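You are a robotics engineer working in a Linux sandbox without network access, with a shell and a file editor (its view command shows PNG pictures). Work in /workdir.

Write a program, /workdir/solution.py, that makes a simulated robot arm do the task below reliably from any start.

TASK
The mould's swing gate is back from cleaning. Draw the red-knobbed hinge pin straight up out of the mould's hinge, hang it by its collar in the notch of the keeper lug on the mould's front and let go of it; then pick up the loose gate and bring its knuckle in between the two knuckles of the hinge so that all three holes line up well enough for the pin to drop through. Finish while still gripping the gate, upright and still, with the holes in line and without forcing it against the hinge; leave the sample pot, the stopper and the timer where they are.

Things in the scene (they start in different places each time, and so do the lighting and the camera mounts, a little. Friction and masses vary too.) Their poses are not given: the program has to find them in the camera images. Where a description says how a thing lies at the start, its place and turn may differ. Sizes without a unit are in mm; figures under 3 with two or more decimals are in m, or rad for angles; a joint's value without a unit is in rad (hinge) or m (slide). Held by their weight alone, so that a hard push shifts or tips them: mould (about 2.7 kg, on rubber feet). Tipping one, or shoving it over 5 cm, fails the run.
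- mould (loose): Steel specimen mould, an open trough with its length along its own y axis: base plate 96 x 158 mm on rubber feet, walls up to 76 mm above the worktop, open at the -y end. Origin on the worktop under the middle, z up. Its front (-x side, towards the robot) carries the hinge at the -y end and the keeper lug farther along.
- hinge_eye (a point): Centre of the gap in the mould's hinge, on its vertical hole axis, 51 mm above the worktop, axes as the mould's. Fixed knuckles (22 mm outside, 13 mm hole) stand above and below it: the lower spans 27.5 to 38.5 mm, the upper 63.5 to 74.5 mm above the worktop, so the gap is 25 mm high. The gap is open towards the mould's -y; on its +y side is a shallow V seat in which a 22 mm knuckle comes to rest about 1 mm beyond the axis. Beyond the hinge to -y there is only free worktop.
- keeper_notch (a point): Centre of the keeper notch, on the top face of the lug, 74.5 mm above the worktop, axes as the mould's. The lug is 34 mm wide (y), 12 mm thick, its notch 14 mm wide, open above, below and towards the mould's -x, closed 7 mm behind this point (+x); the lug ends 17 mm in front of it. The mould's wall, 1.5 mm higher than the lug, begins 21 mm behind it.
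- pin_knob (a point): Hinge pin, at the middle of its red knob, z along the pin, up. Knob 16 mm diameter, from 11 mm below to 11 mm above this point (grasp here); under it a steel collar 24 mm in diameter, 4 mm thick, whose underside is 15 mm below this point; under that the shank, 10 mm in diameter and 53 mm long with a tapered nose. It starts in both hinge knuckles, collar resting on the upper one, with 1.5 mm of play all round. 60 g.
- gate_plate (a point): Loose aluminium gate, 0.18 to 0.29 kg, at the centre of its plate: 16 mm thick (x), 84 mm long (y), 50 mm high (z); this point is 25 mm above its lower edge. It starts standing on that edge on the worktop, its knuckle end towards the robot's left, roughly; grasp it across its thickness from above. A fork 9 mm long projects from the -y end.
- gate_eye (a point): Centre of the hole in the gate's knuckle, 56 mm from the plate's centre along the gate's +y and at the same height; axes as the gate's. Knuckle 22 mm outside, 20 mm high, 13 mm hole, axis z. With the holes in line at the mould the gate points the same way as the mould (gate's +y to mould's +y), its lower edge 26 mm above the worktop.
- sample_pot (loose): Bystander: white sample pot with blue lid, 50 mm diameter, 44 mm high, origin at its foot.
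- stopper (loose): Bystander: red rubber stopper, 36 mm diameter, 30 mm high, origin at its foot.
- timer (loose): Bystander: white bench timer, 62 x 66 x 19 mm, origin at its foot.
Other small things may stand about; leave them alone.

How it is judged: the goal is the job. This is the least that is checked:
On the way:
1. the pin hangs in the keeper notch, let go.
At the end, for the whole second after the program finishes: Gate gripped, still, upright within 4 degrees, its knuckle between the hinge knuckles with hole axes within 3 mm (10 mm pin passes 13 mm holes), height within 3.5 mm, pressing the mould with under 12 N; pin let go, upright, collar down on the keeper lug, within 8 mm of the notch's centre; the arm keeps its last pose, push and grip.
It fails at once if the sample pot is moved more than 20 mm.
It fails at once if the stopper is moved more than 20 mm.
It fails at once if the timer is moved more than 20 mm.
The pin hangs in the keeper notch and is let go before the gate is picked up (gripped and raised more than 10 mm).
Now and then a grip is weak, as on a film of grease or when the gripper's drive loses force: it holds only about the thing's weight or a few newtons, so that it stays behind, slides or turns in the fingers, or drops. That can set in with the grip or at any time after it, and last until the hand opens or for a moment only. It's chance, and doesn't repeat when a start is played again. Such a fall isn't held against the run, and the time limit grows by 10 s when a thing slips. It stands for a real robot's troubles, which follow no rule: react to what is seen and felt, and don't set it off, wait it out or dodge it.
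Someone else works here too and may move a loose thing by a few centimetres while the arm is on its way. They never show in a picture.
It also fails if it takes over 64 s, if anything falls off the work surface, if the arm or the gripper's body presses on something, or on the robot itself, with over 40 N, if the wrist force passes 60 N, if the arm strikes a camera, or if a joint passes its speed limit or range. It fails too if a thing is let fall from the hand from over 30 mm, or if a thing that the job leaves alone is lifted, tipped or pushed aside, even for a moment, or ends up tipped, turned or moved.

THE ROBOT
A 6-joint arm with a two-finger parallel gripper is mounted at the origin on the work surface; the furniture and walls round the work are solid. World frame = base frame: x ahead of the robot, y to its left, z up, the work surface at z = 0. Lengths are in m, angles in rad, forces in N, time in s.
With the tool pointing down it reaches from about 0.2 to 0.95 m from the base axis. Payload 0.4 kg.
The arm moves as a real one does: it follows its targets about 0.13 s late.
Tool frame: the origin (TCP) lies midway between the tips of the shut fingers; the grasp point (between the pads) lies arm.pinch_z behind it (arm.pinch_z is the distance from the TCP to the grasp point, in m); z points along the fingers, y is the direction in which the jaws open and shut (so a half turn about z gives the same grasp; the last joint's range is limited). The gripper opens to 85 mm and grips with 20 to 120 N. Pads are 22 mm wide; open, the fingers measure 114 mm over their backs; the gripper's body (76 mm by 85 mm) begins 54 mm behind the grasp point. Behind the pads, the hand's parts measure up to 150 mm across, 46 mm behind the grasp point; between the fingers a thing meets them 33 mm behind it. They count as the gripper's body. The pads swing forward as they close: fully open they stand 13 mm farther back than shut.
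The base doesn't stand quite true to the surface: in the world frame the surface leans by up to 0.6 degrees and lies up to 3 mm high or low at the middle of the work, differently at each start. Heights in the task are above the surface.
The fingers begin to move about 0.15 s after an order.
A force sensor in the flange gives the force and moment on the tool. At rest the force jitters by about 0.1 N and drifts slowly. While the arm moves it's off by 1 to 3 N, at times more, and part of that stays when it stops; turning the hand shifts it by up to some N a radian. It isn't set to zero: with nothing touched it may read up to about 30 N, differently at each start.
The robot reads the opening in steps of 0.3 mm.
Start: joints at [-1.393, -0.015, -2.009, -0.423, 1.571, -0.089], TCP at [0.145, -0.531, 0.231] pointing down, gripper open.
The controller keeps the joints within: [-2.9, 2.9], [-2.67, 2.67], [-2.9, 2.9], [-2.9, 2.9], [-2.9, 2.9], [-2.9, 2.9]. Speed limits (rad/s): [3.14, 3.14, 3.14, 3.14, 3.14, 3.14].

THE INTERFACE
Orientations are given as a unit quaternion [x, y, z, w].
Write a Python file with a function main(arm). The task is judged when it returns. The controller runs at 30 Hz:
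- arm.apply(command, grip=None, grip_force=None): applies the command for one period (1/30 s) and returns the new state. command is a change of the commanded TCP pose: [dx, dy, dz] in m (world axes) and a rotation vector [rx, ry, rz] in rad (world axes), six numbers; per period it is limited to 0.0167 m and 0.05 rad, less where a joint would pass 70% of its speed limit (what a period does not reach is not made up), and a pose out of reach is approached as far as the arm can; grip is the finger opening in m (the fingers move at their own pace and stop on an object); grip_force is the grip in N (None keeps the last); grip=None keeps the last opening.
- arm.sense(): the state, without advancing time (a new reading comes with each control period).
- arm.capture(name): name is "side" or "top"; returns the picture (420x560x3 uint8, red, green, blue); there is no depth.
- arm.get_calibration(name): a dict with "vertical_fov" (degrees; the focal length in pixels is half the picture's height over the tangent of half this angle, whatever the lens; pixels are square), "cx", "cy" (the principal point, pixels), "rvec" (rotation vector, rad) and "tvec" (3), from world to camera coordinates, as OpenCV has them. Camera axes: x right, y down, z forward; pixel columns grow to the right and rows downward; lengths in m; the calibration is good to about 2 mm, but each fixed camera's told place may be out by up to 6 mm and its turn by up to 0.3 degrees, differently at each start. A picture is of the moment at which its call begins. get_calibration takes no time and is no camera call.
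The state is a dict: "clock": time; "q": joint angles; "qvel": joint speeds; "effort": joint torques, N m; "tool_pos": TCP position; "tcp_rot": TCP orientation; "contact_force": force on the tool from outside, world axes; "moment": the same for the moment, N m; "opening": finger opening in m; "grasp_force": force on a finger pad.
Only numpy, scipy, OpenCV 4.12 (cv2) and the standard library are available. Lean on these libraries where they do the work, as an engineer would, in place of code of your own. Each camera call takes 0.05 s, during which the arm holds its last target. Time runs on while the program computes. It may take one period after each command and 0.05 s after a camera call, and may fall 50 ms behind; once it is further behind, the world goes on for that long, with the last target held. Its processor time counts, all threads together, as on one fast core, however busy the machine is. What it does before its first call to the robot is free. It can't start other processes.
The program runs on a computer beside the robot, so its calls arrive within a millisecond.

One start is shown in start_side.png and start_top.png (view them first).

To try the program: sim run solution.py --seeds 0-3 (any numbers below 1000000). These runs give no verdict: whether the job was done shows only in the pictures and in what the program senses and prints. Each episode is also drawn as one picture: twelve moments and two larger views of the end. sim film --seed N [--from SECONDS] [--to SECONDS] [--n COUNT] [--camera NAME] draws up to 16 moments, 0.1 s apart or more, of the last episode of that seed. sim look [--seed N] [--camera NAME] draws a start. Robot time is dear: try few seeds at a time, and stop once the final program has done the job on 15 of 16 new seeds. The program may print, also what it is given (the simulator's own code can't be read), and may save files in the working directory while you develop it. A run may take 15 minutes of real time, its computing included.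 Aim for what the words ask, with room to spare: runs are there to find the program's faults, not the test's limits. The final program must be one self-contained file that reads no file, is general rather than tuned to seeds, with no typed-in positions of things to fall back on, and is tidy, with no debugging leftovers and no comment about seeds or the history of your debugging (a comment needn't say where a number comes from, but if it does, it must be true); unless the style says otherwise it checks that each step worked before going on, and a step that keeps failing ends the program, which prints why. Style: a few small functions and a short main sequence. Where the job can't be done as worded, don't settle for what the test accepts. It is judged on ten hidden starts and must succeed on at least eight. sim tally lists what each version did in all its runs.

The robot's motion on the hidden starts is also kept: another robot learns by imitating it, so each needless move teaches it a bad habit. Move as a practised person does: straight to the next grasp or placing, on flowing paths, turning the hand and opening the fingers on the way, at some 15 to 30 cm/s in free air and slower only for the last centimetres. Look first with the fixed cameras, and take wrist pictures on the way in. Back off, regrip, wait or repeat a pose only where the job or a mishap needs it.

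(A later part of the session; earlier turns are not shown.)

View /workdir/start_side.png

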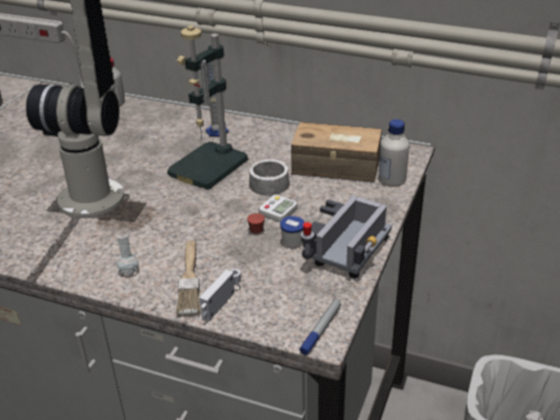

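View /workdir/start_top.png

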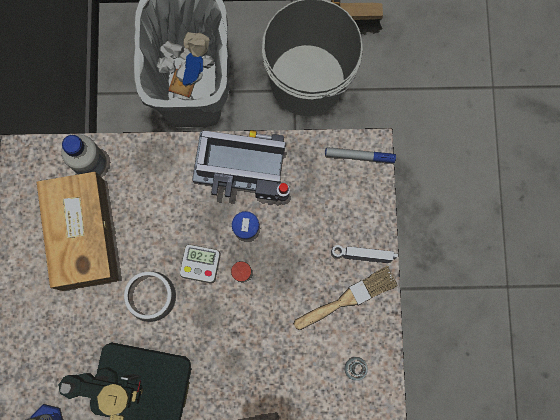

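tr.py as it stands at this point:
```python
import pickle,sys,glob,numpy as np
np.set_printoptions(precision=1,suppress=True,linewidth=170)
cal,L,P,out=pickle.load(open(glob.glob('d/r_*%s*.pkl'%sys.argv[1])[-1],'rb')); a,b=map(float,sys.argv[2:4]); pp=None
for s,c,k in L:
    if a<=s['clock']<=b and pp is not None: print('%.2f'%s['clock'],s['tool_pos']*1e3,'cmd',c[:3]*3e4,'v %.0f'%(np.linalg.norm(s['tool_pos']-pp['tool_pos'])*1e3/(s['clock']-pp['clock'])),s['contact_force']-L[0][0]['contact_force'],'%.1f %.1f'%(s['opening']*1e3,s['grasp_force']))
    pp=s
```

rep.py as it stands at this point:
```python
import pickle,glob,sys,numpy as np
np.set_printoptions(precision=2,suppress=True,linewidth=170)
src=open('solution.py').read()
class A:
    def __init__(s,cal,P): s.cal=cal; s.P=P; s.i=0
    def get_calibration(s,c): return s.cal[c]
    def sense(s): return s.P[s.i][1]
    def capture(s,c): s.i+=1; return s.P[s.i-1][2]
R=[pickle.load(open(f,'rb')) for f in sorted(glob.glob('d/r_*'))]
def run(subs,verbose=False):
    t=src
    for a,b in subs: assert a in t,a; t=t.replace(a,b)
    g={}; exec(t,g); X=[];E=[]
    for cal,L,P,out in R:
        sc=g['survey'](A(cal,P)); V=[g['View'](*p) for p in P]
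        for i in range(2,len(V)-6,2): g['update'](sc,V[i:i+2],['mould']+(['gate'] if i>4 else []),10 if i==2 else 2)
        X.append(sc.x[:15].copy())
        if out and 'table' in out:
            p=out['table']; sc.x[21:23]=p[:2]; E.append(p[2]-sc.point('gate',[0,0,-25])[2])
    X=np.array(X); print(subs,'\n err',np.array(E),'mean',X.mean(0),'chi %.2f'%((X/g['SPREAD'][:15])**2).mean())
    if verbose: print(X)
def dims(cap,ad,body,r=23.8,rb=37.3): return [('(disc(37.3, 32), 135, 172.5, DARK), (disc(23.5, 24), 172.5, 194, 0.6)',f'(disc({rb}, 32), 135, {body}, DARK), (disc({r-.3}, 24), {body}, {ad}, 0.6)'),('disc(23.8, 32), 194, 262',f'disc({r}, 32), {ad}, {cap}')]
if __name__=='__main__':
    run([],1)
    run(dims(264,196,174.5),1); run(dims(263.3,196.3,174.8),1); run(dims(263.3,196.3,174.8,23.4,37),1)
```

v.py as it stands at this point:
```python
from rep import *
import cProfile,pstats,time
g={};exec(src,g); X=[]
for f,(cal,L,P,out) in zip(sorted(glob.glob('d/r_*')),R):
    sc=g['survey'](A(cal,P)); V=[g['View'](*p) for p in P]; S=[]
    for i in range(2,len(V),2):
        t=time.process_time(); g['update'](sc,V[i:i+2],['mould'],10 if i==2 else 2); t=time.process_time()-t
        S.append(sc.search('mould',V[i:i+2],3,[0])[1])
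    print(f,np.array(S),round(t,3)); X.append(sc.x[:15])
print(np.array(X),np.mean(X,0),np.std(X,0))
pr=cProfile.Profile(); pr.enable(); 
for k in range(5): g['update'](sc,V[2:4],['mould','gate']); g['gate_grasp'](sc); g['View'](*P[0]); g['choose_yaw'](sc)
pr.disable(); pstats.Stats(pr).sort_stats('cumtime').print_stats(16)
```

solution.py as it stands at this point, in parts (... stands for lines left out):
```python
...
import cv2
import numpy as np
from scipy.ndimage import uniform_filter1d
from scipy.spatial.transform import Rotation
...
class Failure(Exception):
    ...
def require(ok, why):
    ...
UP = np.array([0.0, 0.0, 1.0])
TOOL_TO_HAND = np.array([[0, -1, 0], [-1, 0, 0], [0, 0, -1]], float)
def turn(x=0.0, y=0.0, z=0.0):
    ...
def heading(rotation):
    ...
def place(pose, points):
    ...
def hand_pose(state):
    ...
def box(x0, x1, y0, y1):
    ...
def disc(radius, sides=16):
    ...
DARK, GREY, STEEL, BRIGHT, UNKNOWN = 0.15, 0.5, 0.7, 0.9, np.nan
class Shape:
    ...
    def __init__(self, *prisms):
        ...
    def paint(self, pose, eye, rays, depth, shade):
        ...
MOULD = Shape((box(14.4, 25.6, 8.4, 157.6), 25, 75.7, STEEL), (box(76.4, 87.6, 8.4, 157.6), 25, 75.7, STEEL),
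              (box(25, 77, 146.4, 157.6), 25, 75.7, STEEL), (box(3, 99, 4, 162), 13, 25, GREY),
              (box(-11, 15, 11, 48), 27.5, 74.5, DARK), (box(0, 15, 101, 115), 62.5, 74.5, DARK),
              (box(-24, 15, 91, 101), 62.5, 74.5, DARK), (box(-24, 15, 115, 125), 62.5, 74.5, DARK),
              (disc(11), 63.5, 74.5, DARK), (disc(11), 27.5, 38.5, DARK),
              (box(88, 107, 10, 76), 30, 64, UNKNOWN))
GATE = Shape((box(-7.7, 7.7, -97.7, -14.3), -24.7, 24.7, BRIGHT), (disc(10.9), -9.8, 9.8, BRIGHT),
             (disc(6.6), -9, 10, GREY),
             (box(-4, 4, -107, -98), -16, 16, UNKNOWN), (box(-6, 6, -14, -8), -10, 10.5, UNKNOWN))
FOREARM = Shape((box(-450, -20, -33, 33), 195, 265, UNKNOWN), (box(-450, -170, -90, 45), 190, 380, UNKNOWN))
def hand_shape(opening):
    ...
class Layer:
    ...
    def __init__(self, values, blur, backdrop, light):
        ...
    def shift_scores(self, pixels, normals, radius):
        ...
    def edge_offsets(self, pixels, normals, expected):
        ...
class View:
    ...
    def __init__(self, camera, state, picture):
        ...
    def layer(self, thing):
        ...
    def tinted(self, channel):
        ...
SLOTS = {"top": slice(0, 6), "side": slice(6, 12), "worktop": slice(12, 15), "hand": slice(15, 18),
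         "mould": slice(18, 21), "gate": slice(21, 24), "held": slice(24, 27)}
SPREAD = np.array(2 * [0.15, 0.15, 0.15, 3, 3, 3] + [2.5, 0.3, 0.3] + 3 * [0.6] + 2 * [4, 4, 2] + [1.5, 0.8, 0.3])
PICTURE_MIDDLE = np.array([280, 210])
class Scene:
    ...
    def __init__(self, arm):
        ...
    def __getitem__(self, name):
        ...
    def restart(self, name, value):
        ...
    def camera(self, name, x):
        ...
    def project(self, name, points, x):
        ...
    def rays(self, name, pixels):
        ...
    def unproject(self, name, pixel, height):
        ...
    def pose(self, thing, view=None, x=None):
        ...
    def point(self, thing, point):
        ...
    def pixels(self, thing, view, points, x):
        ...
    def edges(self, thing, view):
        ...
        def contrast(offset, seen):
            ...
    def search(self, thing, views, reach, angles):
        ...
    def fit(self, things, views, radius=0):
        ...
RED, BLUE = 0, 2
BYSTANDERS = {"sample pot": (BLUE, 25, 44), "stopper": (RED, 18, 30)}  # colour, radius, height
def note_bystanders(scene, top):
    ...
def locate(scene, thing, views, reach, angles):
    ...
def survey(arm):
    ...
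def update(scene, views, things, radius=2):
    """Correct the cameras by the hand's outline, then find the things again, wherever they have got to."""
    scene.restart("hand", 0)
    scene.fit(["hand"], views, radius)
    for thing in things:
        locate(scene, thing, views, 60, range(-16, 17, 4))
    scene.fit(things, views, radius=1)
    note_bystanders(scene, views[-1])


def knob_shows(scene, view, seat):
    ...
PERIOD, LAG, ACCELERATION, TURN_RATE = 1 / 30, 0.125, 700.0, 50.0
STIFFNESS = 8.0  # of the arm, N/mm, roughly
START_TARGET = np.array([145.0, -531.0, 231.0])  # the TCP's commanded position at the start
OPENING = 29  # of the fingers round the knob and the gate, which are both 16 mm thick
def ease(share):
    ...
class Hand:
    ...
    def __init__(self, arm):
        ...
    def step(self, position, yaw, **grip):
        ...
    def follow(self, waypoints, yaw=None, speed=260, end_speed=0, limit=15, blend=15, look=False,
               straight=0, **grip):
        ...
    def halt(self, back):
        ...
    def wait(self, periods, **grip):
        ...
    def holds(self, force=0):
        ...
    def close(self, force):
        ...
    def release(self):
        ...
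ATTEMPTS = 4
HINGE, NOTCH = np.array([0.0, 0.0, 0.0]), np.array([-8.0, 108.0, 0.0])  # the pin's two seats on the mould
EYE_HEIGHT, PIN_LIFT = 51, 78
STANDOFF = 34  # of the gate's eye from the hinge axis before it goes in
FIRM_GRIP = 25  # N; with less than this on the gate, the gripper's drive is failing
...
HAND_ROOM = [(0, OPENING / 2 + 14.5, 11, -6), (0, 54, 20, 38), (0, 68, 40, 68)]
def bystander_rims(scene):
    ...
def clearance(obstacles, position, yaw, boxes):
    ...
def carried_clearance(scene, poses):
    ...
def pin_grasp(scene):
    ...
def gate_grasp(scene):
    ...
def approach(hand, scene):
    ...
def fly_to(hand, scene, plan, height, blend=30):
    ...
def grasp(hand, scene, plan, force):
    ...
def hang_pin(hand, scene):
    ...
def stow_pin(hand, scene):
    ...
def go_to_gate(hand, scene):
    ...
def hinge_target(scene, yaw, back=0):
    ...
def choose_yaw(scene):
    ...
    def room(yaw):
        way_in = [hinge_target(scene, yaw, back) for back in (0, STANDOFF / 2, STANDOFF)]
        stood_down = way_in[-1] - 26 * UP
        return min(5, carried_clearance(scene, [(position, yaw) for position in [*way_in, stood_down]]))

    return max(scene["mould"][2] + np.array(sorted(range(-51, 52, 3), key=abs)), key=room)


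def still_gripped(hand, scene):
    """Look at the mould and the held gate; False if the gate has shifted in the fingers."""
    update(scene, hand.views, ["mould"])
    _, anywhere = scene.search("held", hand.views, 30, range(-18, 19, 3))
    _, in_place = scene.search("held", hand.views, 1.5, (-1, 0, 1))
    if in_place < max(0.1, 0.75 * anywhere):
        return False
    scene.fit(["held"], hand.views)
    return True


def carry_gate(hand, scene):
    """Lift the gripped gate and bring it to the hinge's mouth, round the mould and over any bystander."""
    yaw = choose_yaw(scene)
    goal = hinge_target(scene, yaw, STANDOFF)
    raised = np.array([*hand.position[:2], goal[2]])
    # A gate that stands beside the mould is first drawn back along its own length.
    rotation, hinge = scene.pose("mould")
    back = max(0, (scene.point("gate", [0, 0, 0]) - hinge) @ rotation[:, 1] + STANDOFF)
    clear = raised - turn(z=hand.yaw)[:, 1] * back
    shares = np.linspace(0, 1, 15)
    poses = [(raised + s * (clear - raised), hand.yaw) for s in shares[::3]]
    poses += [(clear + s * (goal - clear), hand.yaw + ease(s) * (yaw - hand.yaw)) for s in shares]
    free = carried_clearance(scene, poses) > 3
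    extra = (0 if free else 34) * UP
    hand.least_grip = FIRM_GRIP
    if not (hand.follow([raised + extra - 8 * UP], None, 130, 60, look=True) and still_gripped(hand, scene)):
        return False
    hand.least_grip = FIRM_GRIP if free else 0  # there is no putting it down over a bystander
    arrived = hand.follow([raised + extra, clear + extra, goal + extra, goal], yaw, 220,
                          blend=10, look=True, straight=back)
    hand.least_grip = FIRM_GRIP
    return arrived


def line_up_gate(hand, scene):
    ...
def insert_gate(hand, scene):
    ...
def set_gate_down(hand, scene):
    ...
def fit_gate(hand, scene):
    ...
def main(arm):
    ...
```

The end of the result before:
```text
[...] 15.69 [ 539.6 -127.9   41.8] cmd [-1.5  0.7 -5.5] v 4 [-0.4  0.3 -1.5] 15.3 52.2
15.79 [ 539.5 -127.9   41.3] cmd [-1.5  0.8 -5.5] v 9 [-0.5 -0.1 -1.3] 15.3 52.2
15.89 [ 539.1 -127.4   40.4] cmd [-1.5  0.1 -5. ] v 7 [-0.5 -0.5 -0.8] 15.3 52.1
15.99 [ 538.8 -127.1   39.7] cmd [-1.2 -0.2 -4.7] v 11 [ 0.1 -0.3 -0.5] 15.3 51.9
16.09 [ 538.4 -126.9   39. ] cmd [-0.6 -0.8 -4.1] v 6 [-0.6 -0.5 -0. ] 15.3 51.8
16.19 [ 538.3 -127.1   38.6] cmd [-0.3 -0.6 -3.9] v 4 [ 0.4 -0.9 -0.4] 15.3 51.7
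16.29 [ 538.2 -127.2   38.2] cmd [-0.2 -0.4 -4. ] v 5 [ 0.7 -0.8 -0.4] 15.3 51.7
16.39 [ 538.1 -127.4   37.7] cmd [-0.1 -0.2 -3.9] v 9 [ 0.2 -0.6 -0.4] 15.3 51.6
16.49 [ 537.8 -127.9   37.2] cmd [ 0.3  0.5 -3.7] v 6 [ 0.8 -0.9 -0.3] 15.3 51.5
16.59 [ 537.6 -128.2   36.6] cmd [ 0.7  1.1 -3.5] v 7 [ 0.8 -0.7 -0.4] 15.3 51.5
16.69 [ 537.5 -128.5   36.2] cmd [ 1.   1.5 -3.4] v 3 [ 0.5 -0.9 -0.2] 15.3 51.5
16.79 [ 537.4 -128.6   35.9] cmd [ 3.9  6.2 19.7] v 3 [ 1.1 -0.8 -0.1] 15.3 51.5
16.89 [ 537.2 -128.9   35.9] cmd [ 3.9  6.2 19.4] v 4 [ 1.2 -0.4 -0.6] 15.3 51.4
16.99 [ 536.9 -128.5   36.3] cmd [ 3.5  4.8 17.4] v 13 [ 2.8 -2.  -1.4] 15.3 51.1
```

```bash
cd /workdir; sed -i 's/range(-16, 17, 4))/range(-12, 13, 4))/' solution.py; python3 tr.py 14256 9.3 13 | awk 'NR%10==0'; mkdir -p d/old; mv d/log_* d/old; sim run harness.py --seeds 20,27,43,29 | grep -v drawn; grep -h -e stopped -e 'held' d/log_*
```

```text
9.62 [417.6 -93.   14.8] cmd [ 0.  0. 70.] v 1 [0.5 0.9 1.1] 15.1 70.7
10.00 [413.8 -92.6  46.2] cmd [  0.    0.  120.1] v 119 [ 1.   1.5 -1.9] 15.3 53.2
10.45 [421.5 -98.8  71.2] cmd [ 156.7 -154.5    0. ] v 130 [-2.2  0.7 -2.7] 15.3 53.0
10.78 [ 469.4 -145.2   75.4] cmd [191.1 -69.5   0. ] v 218 [-0.1 -0.1 -2.2] 15.3 53.0
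11.12 [ 533.1 -164.6   74.2] cmd [   2.6    0.  -160.8] v 188 [-0.8 -0.7  1. ] 15.3 52.9
11.68 [ 546.3 -161.    41.1] cmd [-9.1 35.6 -0.5] v 9 [-0.7  0.2 -1.2] 15.3 52.9
12.01 [ 542.9 -149.7   38.7] cmd [-7.2 33.1  1.5] v 34 [-0.2  0.2 -1.5] 15.3 52.9
12.34 [ 540.5 -138.8   40.2] cmd [-7.2 33.8  0.6] v 33 [-0.9  0.6 -1.8] 15.3 52.9
12.68 [ 538.2 -128.5   40.4] cmd [0.2 0.5 0.1] v 17 [-0.7  0.  -1.3] 15.3 52.9
seed 20: ran (20.57 s, 0.71 s of it while the program computed)
  peaks (forces smoothed over 0.04 s; joint_speed as a share of its limit): {'wrist_N': 6.1, 'joint_speed': 0.28}; upsets: ['gate was moved 26 mm at 1.9 s']
  printed:
    Done: the pin hangs in the keeper and the gate's hole is in line with the hinge's.
    tries: grasps 2
    t=12.3 [-0.19  0.16 -0.13  2.2  -2.78 -3.71 -0.14 -0.01 -0.08  0.12  4.02  1.56  2.09 -0.2  -0.17]
    PROBE up 3.0 down -2.2 (z centre 0.4) first touch y 0.7 seat [0.53 1.85 0.25] F [ 0.48 -5.55 -0.82] swing 0
    rec 14410_480482
seed 27: ran (21.17 s, 0.78 s of it while the program computed)
  peaks (forces smoothed over 0.04 s; joint_speed as a share of its limit): {'wrist_N': 6.11, 'joint_speed': 0.34}; upsets: ['gate was moved 32 mm at 2.4 s']
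  printed:
    Done: the pin hangs in the keeper and the gate's hole is in line with the hinge's.
    tries: grasps 2
    t=12.3 [-0.05  0.15 -0.12 -2.16 -4.71 -0.63  0.18  0.11  0.05  0.12  2.68  3.87  2.61  0.35  0.02]
    PROBE up 2.8 down -2.5 (z centre 0.1) first touch y 1.8 seat [-0.09  1.91  0.46] F [-0.49 -5.87 -1.59] swing 0
    rec 14411_472883
seed 43: ran (20.2 s, 0.73 s of it while the program computed)
  peaks (forces smoothed over 0.04 s; joint_speed as a share of its limit): {'wrist_N': 6.42, 'joint_speed': 0.32}
  printed:
    Done: the pin hangs in the keeper and the gate's hole is in line with the hinge's.
    tries: grasps 2
    t=12.2 [-0.09  0.03 -0.27 -2.53 -1.59 -1.61 -0.08  0.22  0.25  0.22  2.79  1.11  2.2   0.17 -0.18]
    PROBE up 3.8 down -1.5 (z centre 1.2) first touch y 2.4 seat [1.02 3.45 0.75] F [-0.64 -5.51 -1.16] swing 0
    rec 14424_476721
seed 29: ran (19.64 s, 0.68 s of it while the program computed)
  peaks (forces smoothed over 0.04 s; joint_speed as a share of its limit): {'wrist_N': 6.46, 'joint_speed': 0.44}
  printed:
    Done: the pin hangs in the keeper and the gate's hole is in line with the hinge's.
    tries: grasps 2
    t=12.6 [-0.17  0.06 -0.22 -3.   -1.14  4.06  0.13  0.02  0.07  0.55  1.92 -2.63  1.6  -0.45 -0.38]
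    PROBE up 0.4 down -0.4 (z centre -0.0) first touch y 0.2 seat [0.86 1.   0.61] F [-1.38 -4.69  1.36] swing -30
    rec 14417_497539
4 run
10.31    search held 30 [-1.5 -7.5 -6. ] 0.47
10.31    search held 1.5 [ 0.  0. -1.] 0.48
11.04    search held 30 [0. 0. 0.] 0.56
11.04    search held 1.5 [0. 0. 0.] 0.56
12.28    search held 30 [1.5 9.  6. ] 0.51
12.28    search held 1.5 [0. 0. 0.] 0.5
6.52    follow stopped [0.69 0.06 5.46] [-1.37  0.31  5.53] 0.014508
9.67    search held 30 [0. 0. 0.] 0.63
9.67    search held 1.5 [ 0.  0. -1.] 0.63
10.97    search held 30 [ 0.  0. -3.] 0.65
10.97    search held 1.5 [ 0.  0. -1.] 0.66
12.29    search held 30 [0. 0. 0.] 0.56
12.29    search held 1.5 [ 0.  0. -1.] 0.56
6.75    follow stopped [-0.02  0.65  4.55] [-0.98 -1.04  4.45] 0.014508
10.10    search held 30 [ -3.  -10.5  -6. ] 0.51
10.10    search held 1.5 [-1.5 -1.5 -1. ] 0.47
11.31    search held 30 [-1.5 -1.5 -3. ] 0.54
11.31    search held 1.5 [0. 0. 0.] 0.53
12.61    search held 30 [-1.5  1.5  0. ] 0.53
12.61    search held 1.5 [-1.5  1.5  0. ] 0.53
6.72    follow stopped [0.7  0.5  4.25] [-0.39  0.13  4.36] 0.014508
9.71    search held 30 [0. 0. 0.] 0.68
9.76    search held 1.5 [0. 0. 0.] 0.68
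10.88    search held 30 [0. 0. 0.] 0.66
10.88    search held 1.5 [0. 0. 0.] 0.66
12.12    search held 30 [0. 0. 0.] 0.66
12.17    search held 1.5 [0. 0. 0.] 0.66
```

```bash
cd /workdir; cat d/log_14424* | grep -v search; python3 tr.py 14424 11.7 13.2 | awk 'NR%3==0'; echo; python3 tr.py 14417 11.8 15.4 | awk 'NR%2==0'; cat > v.py <<'E'
from rep import *
import cv2
ims=[]
for key in ('14424','14417'):
  cal,L,P,out=pickle.load(open(glob.glob('d/r_%s*'%key)[0],'rb')); g={};exec(src,g)
  sc=g['survey'](A(cal,P)); V=[g['View'](*p) for p in P]
  for i in range(2,len(V)-6,2): g['update'](sc,V[i:i+2],['mould']+(['gate'] if i>6 else []),10 if i==2 else 2)
  l=[x for x in open(glob.glob('d/log_%s*'%key)[0]) if 'still_gr' in x][0]; held=list(map(float,l.split('[')[1].strip(']\n').split()))[-3:]
  sc.restart('held',held); sc.shapes={'mould':g['MOULD'],'held':g['GATE']}
  class H: pass
  for i in (-6,-4,-2):
    H.views=V[i:][:2]; g['still_gripped'](H,sc)
    if i>-6:
     for v in H.views:
      c=sc.project(v.camera,sc.point('mould',[0,-45,51]),sc.x); z=6; M=np.c_[np.eye(2)*z,270-c*z]
      im=cv2.warpAffine(v.picture,M,(540,540),flags=cv2.INTER_CUBIC); im=(255*(im/255.)**.7).astype(np.uint8)
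      for t in ('mould','held','hand'):
        for q in sc.pixels(t,v,sc.edges(t,v)[0],sc.x): cv2.circle(im,tuple(np.rint(q*z+M[:,2]).astype(int)),1,(0,255,0),-1)
      ims.append(im[...,::-1])
cv2.imwrite('d/m.png',np.vstack([np.hstack(ims[:4]),np.hstack(ims[4:])]))
E
python3 v.py
```

View /workdir/d/m.png

```text
2.52 update None [   1.29   -0.03   -0.09    0.07    0.06   -0.13  520.12 -143.98   11.65  414.77 -107.49   25.67    0.      0.      0.  ]
3.33 update None [   1.6     0.01   -0.1     0.07    0.11   -0.11  520.06 -144.3    11.6   414.84 -107.76   25.66    0.      0.      0.  ]
4.03 grasp True 
5.33 update None [   2.09    0.05   -0.1     0.42    0.05   -0.3   519.88 -144.26   11.57  414.77 -107.76   25.69    0.      0.      0.  ]
6.72    follow stopped [0.7  0.5  4.25] [-0.39  0.13  4.36] 0.014508
6.72 hang_pin True 
7.33 update None [   2.45    0.03   -0.08    0.25    0.29   -0.33  519.78 -144.5    11.59  414.8  -107.78   25.55    0.      0.      0.  ]
8.36 update None [   2.23    0.07   -0.08    0.29    0.25    0.37  519.99 -144.56   11.71  414.65 -107.82   25.62    0.      0.      0.  ]
8.41 knob_shows True 
9.34 grasp True 
9.34 choose_yaw 11.708653241082498 
9.71 update None [   2.27    0.09   -0.09    0.31    0.19   -0.2   519.79 -144.58   11.67  414.55 -107.88   25.62   54.1    10.67    0.12]
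9.76 still_gripped True [   2.24    0.1    -0.11    0.27    0.16   -0.19  519.94 -144.49   11.66  414.69 -107.77   25.61   54.     10.83    0.07]
10.82 carry_gate True 
10.88 update None [   2.19    0.14   -0.13   -0.29    0.04    0.22  519.97 -144.43   11.63  414.74 -107.73   25.63   54.01   10.81    0.07]
10.88 still_gripped True [   2.19    0.14   -0.16   -0.43   -0.01    0.26  520.18 -144.36   11.64  414.94 -107.69   25.63   53.88   10.96    0.02]
10.88 line_up_gate True 
12.12 update None [   2.21    0.17   -0.17    0.36    0.33   -0.04  520.16 -144.43   11.62  414.92 -107.73   25.63   53.85   10.97    0.02]
12.17 still_gripped True [   2.2     0.17   -0.18    0.32    0.35    0.    520.2  -144.42   11.62  414.96 -107.73   25.64   53.86   11.06    0.  ]
12.17 insert_gate True 
12.17 fit_gate None 
11.78 [ 533.7 -202.4   41.5] cmd [-8.3 32.8  0.5] v 33 [-0.6 -0.7 -2.8] 15.1 70.0
11.88 [ 532.6 -199.6   41.6] cmd [-7.2 29.4  0.2] v 27 [-0.5  0.4 -3.1] 15.1 70.0
11.98 [ 531.8 -197.3   41.7] cmd [-0.2 -1.5  0.2] v 23 [-0.5 -0.2 -3.6] 15.1 70.0
12.23 [ 531.2 -197.    41.8] cmd [ 0.3 -0.4  0. ] v 2 [ 0.   0.1 -3.2] 15.1 70.0
12.33 [ 531.2 -197.2   41.8] cmd [ 0.3 -0.1 -0. ] v 2 [ 0.5  0.3 -3.2] 15.1 70.0
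12.43 [ 531.  -197.5   41.8] cmd [0.5 0.3 0. ] v 3 [ 0.6  0.6 -2.9] 15.1 70.0
12.53 [ 530.9 -197.9   41.8] cmd [ 0.6  0.7 -0. ] v 5 [ 0.4  0.6 -2.9] 15.1 70.0
12.63 [ 530.7 -198.3   41.8] cmd [0.9 1.3 0. ] v 6 [ 0.2 -0.1 -3.4] 15.1 70.0
12.73 [ 530.5 -198.8   41.8] cmd [1.2 1.5 0. ] v 7 [ 0.  -0.4 -3.3] 15.1 70.0
12.83 [ 530.3 -199.2   41.8] cmd [ 1.5  1.5 -0. ] v 4 [-0.1 -0.1 -3.7] 15.1 70.0
12.93 [ 530.8 -198.1   41.8] cmd [1.2 1.5 0. ] v 13 [ 0.3  0.3 -2.9] 15.1 70.0
13.03 [ 531.1 -197.2   41.8] cmd [0.6 0.3 0. ] v 7 [ 0.5 -0.3 -3.3] 15.1 70.0
13.13 [ 531.3 -196.7   41.8] cmd [ 0.2 -0.6  4. ] v 4 [ 0.1 -0.5 -3.5] 15.1 70.0

11.84 [ 454.8 -150.5   42.5] cmd [22.5 26.3  0.3] v 38 [ 0.3 -3.2 -2.8] 15.1 70.3
11.91 [ 456.5 -148.8   42.5] cmd [21.8 26.7  0. ] v 36 [ 0.3 -3.9 -2.5] 15.1 70.3
11.97 [ 458.1 -147.    42.4] cmd [21.6 26.7  0.2] v 36 [ 0.5 -2.7 -2.5] 15.1 70.3
12.04 [ 459.5 -145.2   42.3] cmd [21.5 26.8  0.3] v 35 [ 1.3 -2.6 -2.3] 15.1 70.3
12.11 [ 461.  -143.5   42.3] cmd [21.5 26.9  0.4] v 35 [ 1.2 -3.1 -3.1] 15.1 70.3
12.18 [ 462.4 -141.7   42.2] cmd [21.4 27.   0.5] v 34 [ 1.5 -3.5 -2.4] 15.1 70.3
12.24 [ 463.9 -139.9   42.3] cmd [21.4 27.1  0.5] v 34 [ 1.  -3.2 -2.2] 15.1 70.3
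12.31 [ 465.3 -138.1   42.3] cmd [21.4 27.1  0.4] v 34 [ 0.9 -3.  -2.9] 15.1 70.3
12.38 [ 466.7 -136.3   42.3] cmd [4.3 5.4 0.4] v 35 [ 0.2 -3.5 -2.5] 15.1 70.3
12.44 [ 468.  -134.7   42.4] cmd [-0.  -0.3  0.4] v 29 [ 0.7 -3.2 -2.4] 15.1 70.3
12.56 [ 468.7 -134.    42.5] cmd [0.5 0.6 0.2] v 6 [ 0.4 -3.6 -2.4] 15.1 70.3
12.68 [ 468.9 -133.9   42.5] cmd [-0.1  0.1  0.1] v 1 [ 1.  -3.7 -2.1] 15.1 70.3
12.74 [ 468.9 -133.9   42.5] cmd [-0.2  0.1  0.1] v 1 [ 0.8 -4.  -2.3] 15.1 70.3
12.81 [ 468.9 -133.9   42.5] cmd [-0.2  0.1  0.1] v 1 [ 0.9 -4.1 -2.3] 15.1 70.3
12.88 [ 468.9 -133.9   42.5] cmd [-0.1  0.1  0.1] v 1 [ 1.1 -4.2 -2.2] 15.1 70.3
12.94 [ 468.9 -133.9   42.5] cmd [-0.1  0.1  0.1] v 1 [ 0.8 -4.3 -1.9] 15.1 70.3
13.01 [ 468.9 -133.9   42.5] cmd [-0.1  0.1  0.1] v 1 [ 0.9 -4.5 -2. ] 15.1 70.3
13.07 [ 468.9 -133.9   42.5] cmd [-0.1  0.1  0.1] v 1 [ 0.9 -4.3 -2. ] 15.1 70.3
13.14 [ 468.9 -133.9   42.5] cmd [-0.1  0.1  0.1] v 1 [ 1.1 -4.2 -1.9] 15.1 70.3
13.21 [ 468.9 -133.8   42.5] cmd [-0.1  0.   0.1] v 1 [ 1.  -4.5 -2.2] 15.1 70.3
13.28 [ 468.9 -133.8   42.5] cmd [-0.1  0.   0.1] v 1 [ 1.4 -4.7 -2.4] 15.1 70.3
13.34 [ 468.9 -133.8   42.5] cmd [-0.1  0.   0.1] v 1 [ 1.3 -4.7 -2.2] 15.1 70.3
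13.41 [ 468.9 -133.8   42.5] cmd [-0.1 -0.   0.1] v 1 [ 1.7 -4.5 -2.1] 15.1 70.3
13.47 [ 468.9 -133.8   42.5] cmd [-0.1 -0.   0.1] v 1 [ 1.4 -4.9 -2. ] 15.1 70.3
13.54 [ 468.9 -133.8   42.5] cmd [-0.1 -0.   0.1] v 0 [ 1.4 -4.9 -1.9] 15.1 70.3
13.61 [ 468.8 -133.8   42.5] cmd [-0.1 -0.   4.1] v 1 [ 1.5 -4.9 -2.4] 15.1 70.3
13.68 [ 468.8 -133.8   42.5] cmd [-0.1 -0.   4.1] v 0 [ 1.5 -5.  -2.1] 15.1 70.3
13.74 [ 468.8 -133.8   42.4] cmd [-0.1 -0.1  4.5] v 1 [ 2.3 -5.4 -1.9] 15.1 70.4
13.81 [ 468.7 -133.7   42.4] cmd [ 0.  -0.1  4.9] v 2 [ 2.7 -5.6 -2.4] 15.1 70.4
13.88 [ 468.6 -133.8   42.6] cmd [ 0.2 -0.   5.2] v 5 [ 2.9 -6.1 -3.4] 15.1 70.3
13.94 [ 468.5 -133.8   42.9] cmd [-0.  0.  4.] v 5 [ 3.  -6.5 -3.1] 15.1 70.2
14.01 [ 468.5 -133.8   43.2] cmd [ 3.9  6.5 -5.5] v 4 [ 2.5 -6.4 -2.3] 15.1 70.2
14.07 [ 468.5 -133.8   43.2] cmd [0.4 0.1 1.3] v 1 [ 2.7 -6.4 -2.8] 15.1 70.3
14.14 [ 468.5 -133.8   43.2] cmd [ 0.3 -0.3 -0.7] v 1 [ 2.4 -6.6 -3. ] 15.1 70.2
14.21 [ 468.6 -133.8   43.3] cmd [ 0.4  0.  -1. ] v 4 [ 2.1 -6.4 -2.8] 15.1 70.2
14.28 [ 468.8 -133.7   43.4] cmd [ 0.1 -0.1 -1.2] v 2 [ 1.6 -5.8 -2.8] 15.1 70.3
14.34 [ 468.9 -133.7   43.5] cmd [-0.1 -0.2 -5.3] v 4 [ 1.5 -5.6 -2.7] 15.1 70.3
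14.41 [ 469.1 -133.6   43.4] cmd [-0.4 -0.2 -5.5] v 4 [ 1.2 -5.3 -2. ] 15.1 70.3
14.47 [ 469.3 -133.6   43.1] cmd [-0.6 -0.4 -5.4] v 5 [ 1.4 -5.3 -2.4] 15.1 70.3
14.54 [ 469.3 -133.5   42.7] cmd [-0.7 -0.5 -5.2] v 7 [ 1.5 -4.8 -2.1] 15.1 70.3
14.61 [ 469.3 -133.6   42.2] cmd [-0.8 -0.4 -4.9] v 7 [ 1.  -4.4 -2.4] 15.1 70.4
14.68 [ 469.4 -133.6   41.8] cmd [10.6 15.5 30.2] v 7 [ 1.  -4.5 -1.9] 15.1 70.3
14.74 [ 469.3 -133.5   41.8] cmd [-2.6 -2.7  1.3] v 0 [ 1.3 -4.5 -1.5] 15.1 70.3
14.81 [ 469.3 -133.5   41.8] cmd [-0.6 -0.3 -0.6] v 2 [ 1.1 -4.5 -1.6] 15.1 70.3
14.88 [ 469.3 -133.6   41.8] cmd [-0.7 -0.3  1.2] v 1 [ 1.1 -4.4 -2. ] 15.1 70.3
14.94 [ 469.3 -133.6   41.7] cmd [-0.8 -0.4  1.2] v 2 [ 1.1 -4.5 -1.9] 15.1 70.3
15.01 [ 469.2 -133.6   41.7] cmd [-0.6 -0.3  1.3] v 1 [ 1.5 -4.8 -2.2] 15.1 70.3
15.07 [ 469.1 -133.7   41.9] cmd [0.1 3.7 1.2] v 4 [ 1.6 -4.8 -2.2] 15.1 70.2
15.14 [ 469.  -133.7   42.1] cmd [0.2 3.7 0.8] v 5 [ 2.4 -5.4 -2.4] 15.1 70.2
15.21 [ 468.9 -133.7   42.3] cmd [0.4 4.  0.5] v 4 [ 2.  -5.9 -2.5] 15.1 70.2
15.28 [ 468.8 -133.7   42.5] cmd [0.6 4.5 0.2] v 3 [ 2.4 -6.1 -2.6] 15.1 70.2
15.34 [ 468.7 -133.7   42.7] cmd [  0.6 -39.   -1.8] v 3 [ 2.4 -6.1 -2.5] 15.1 70.2
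```

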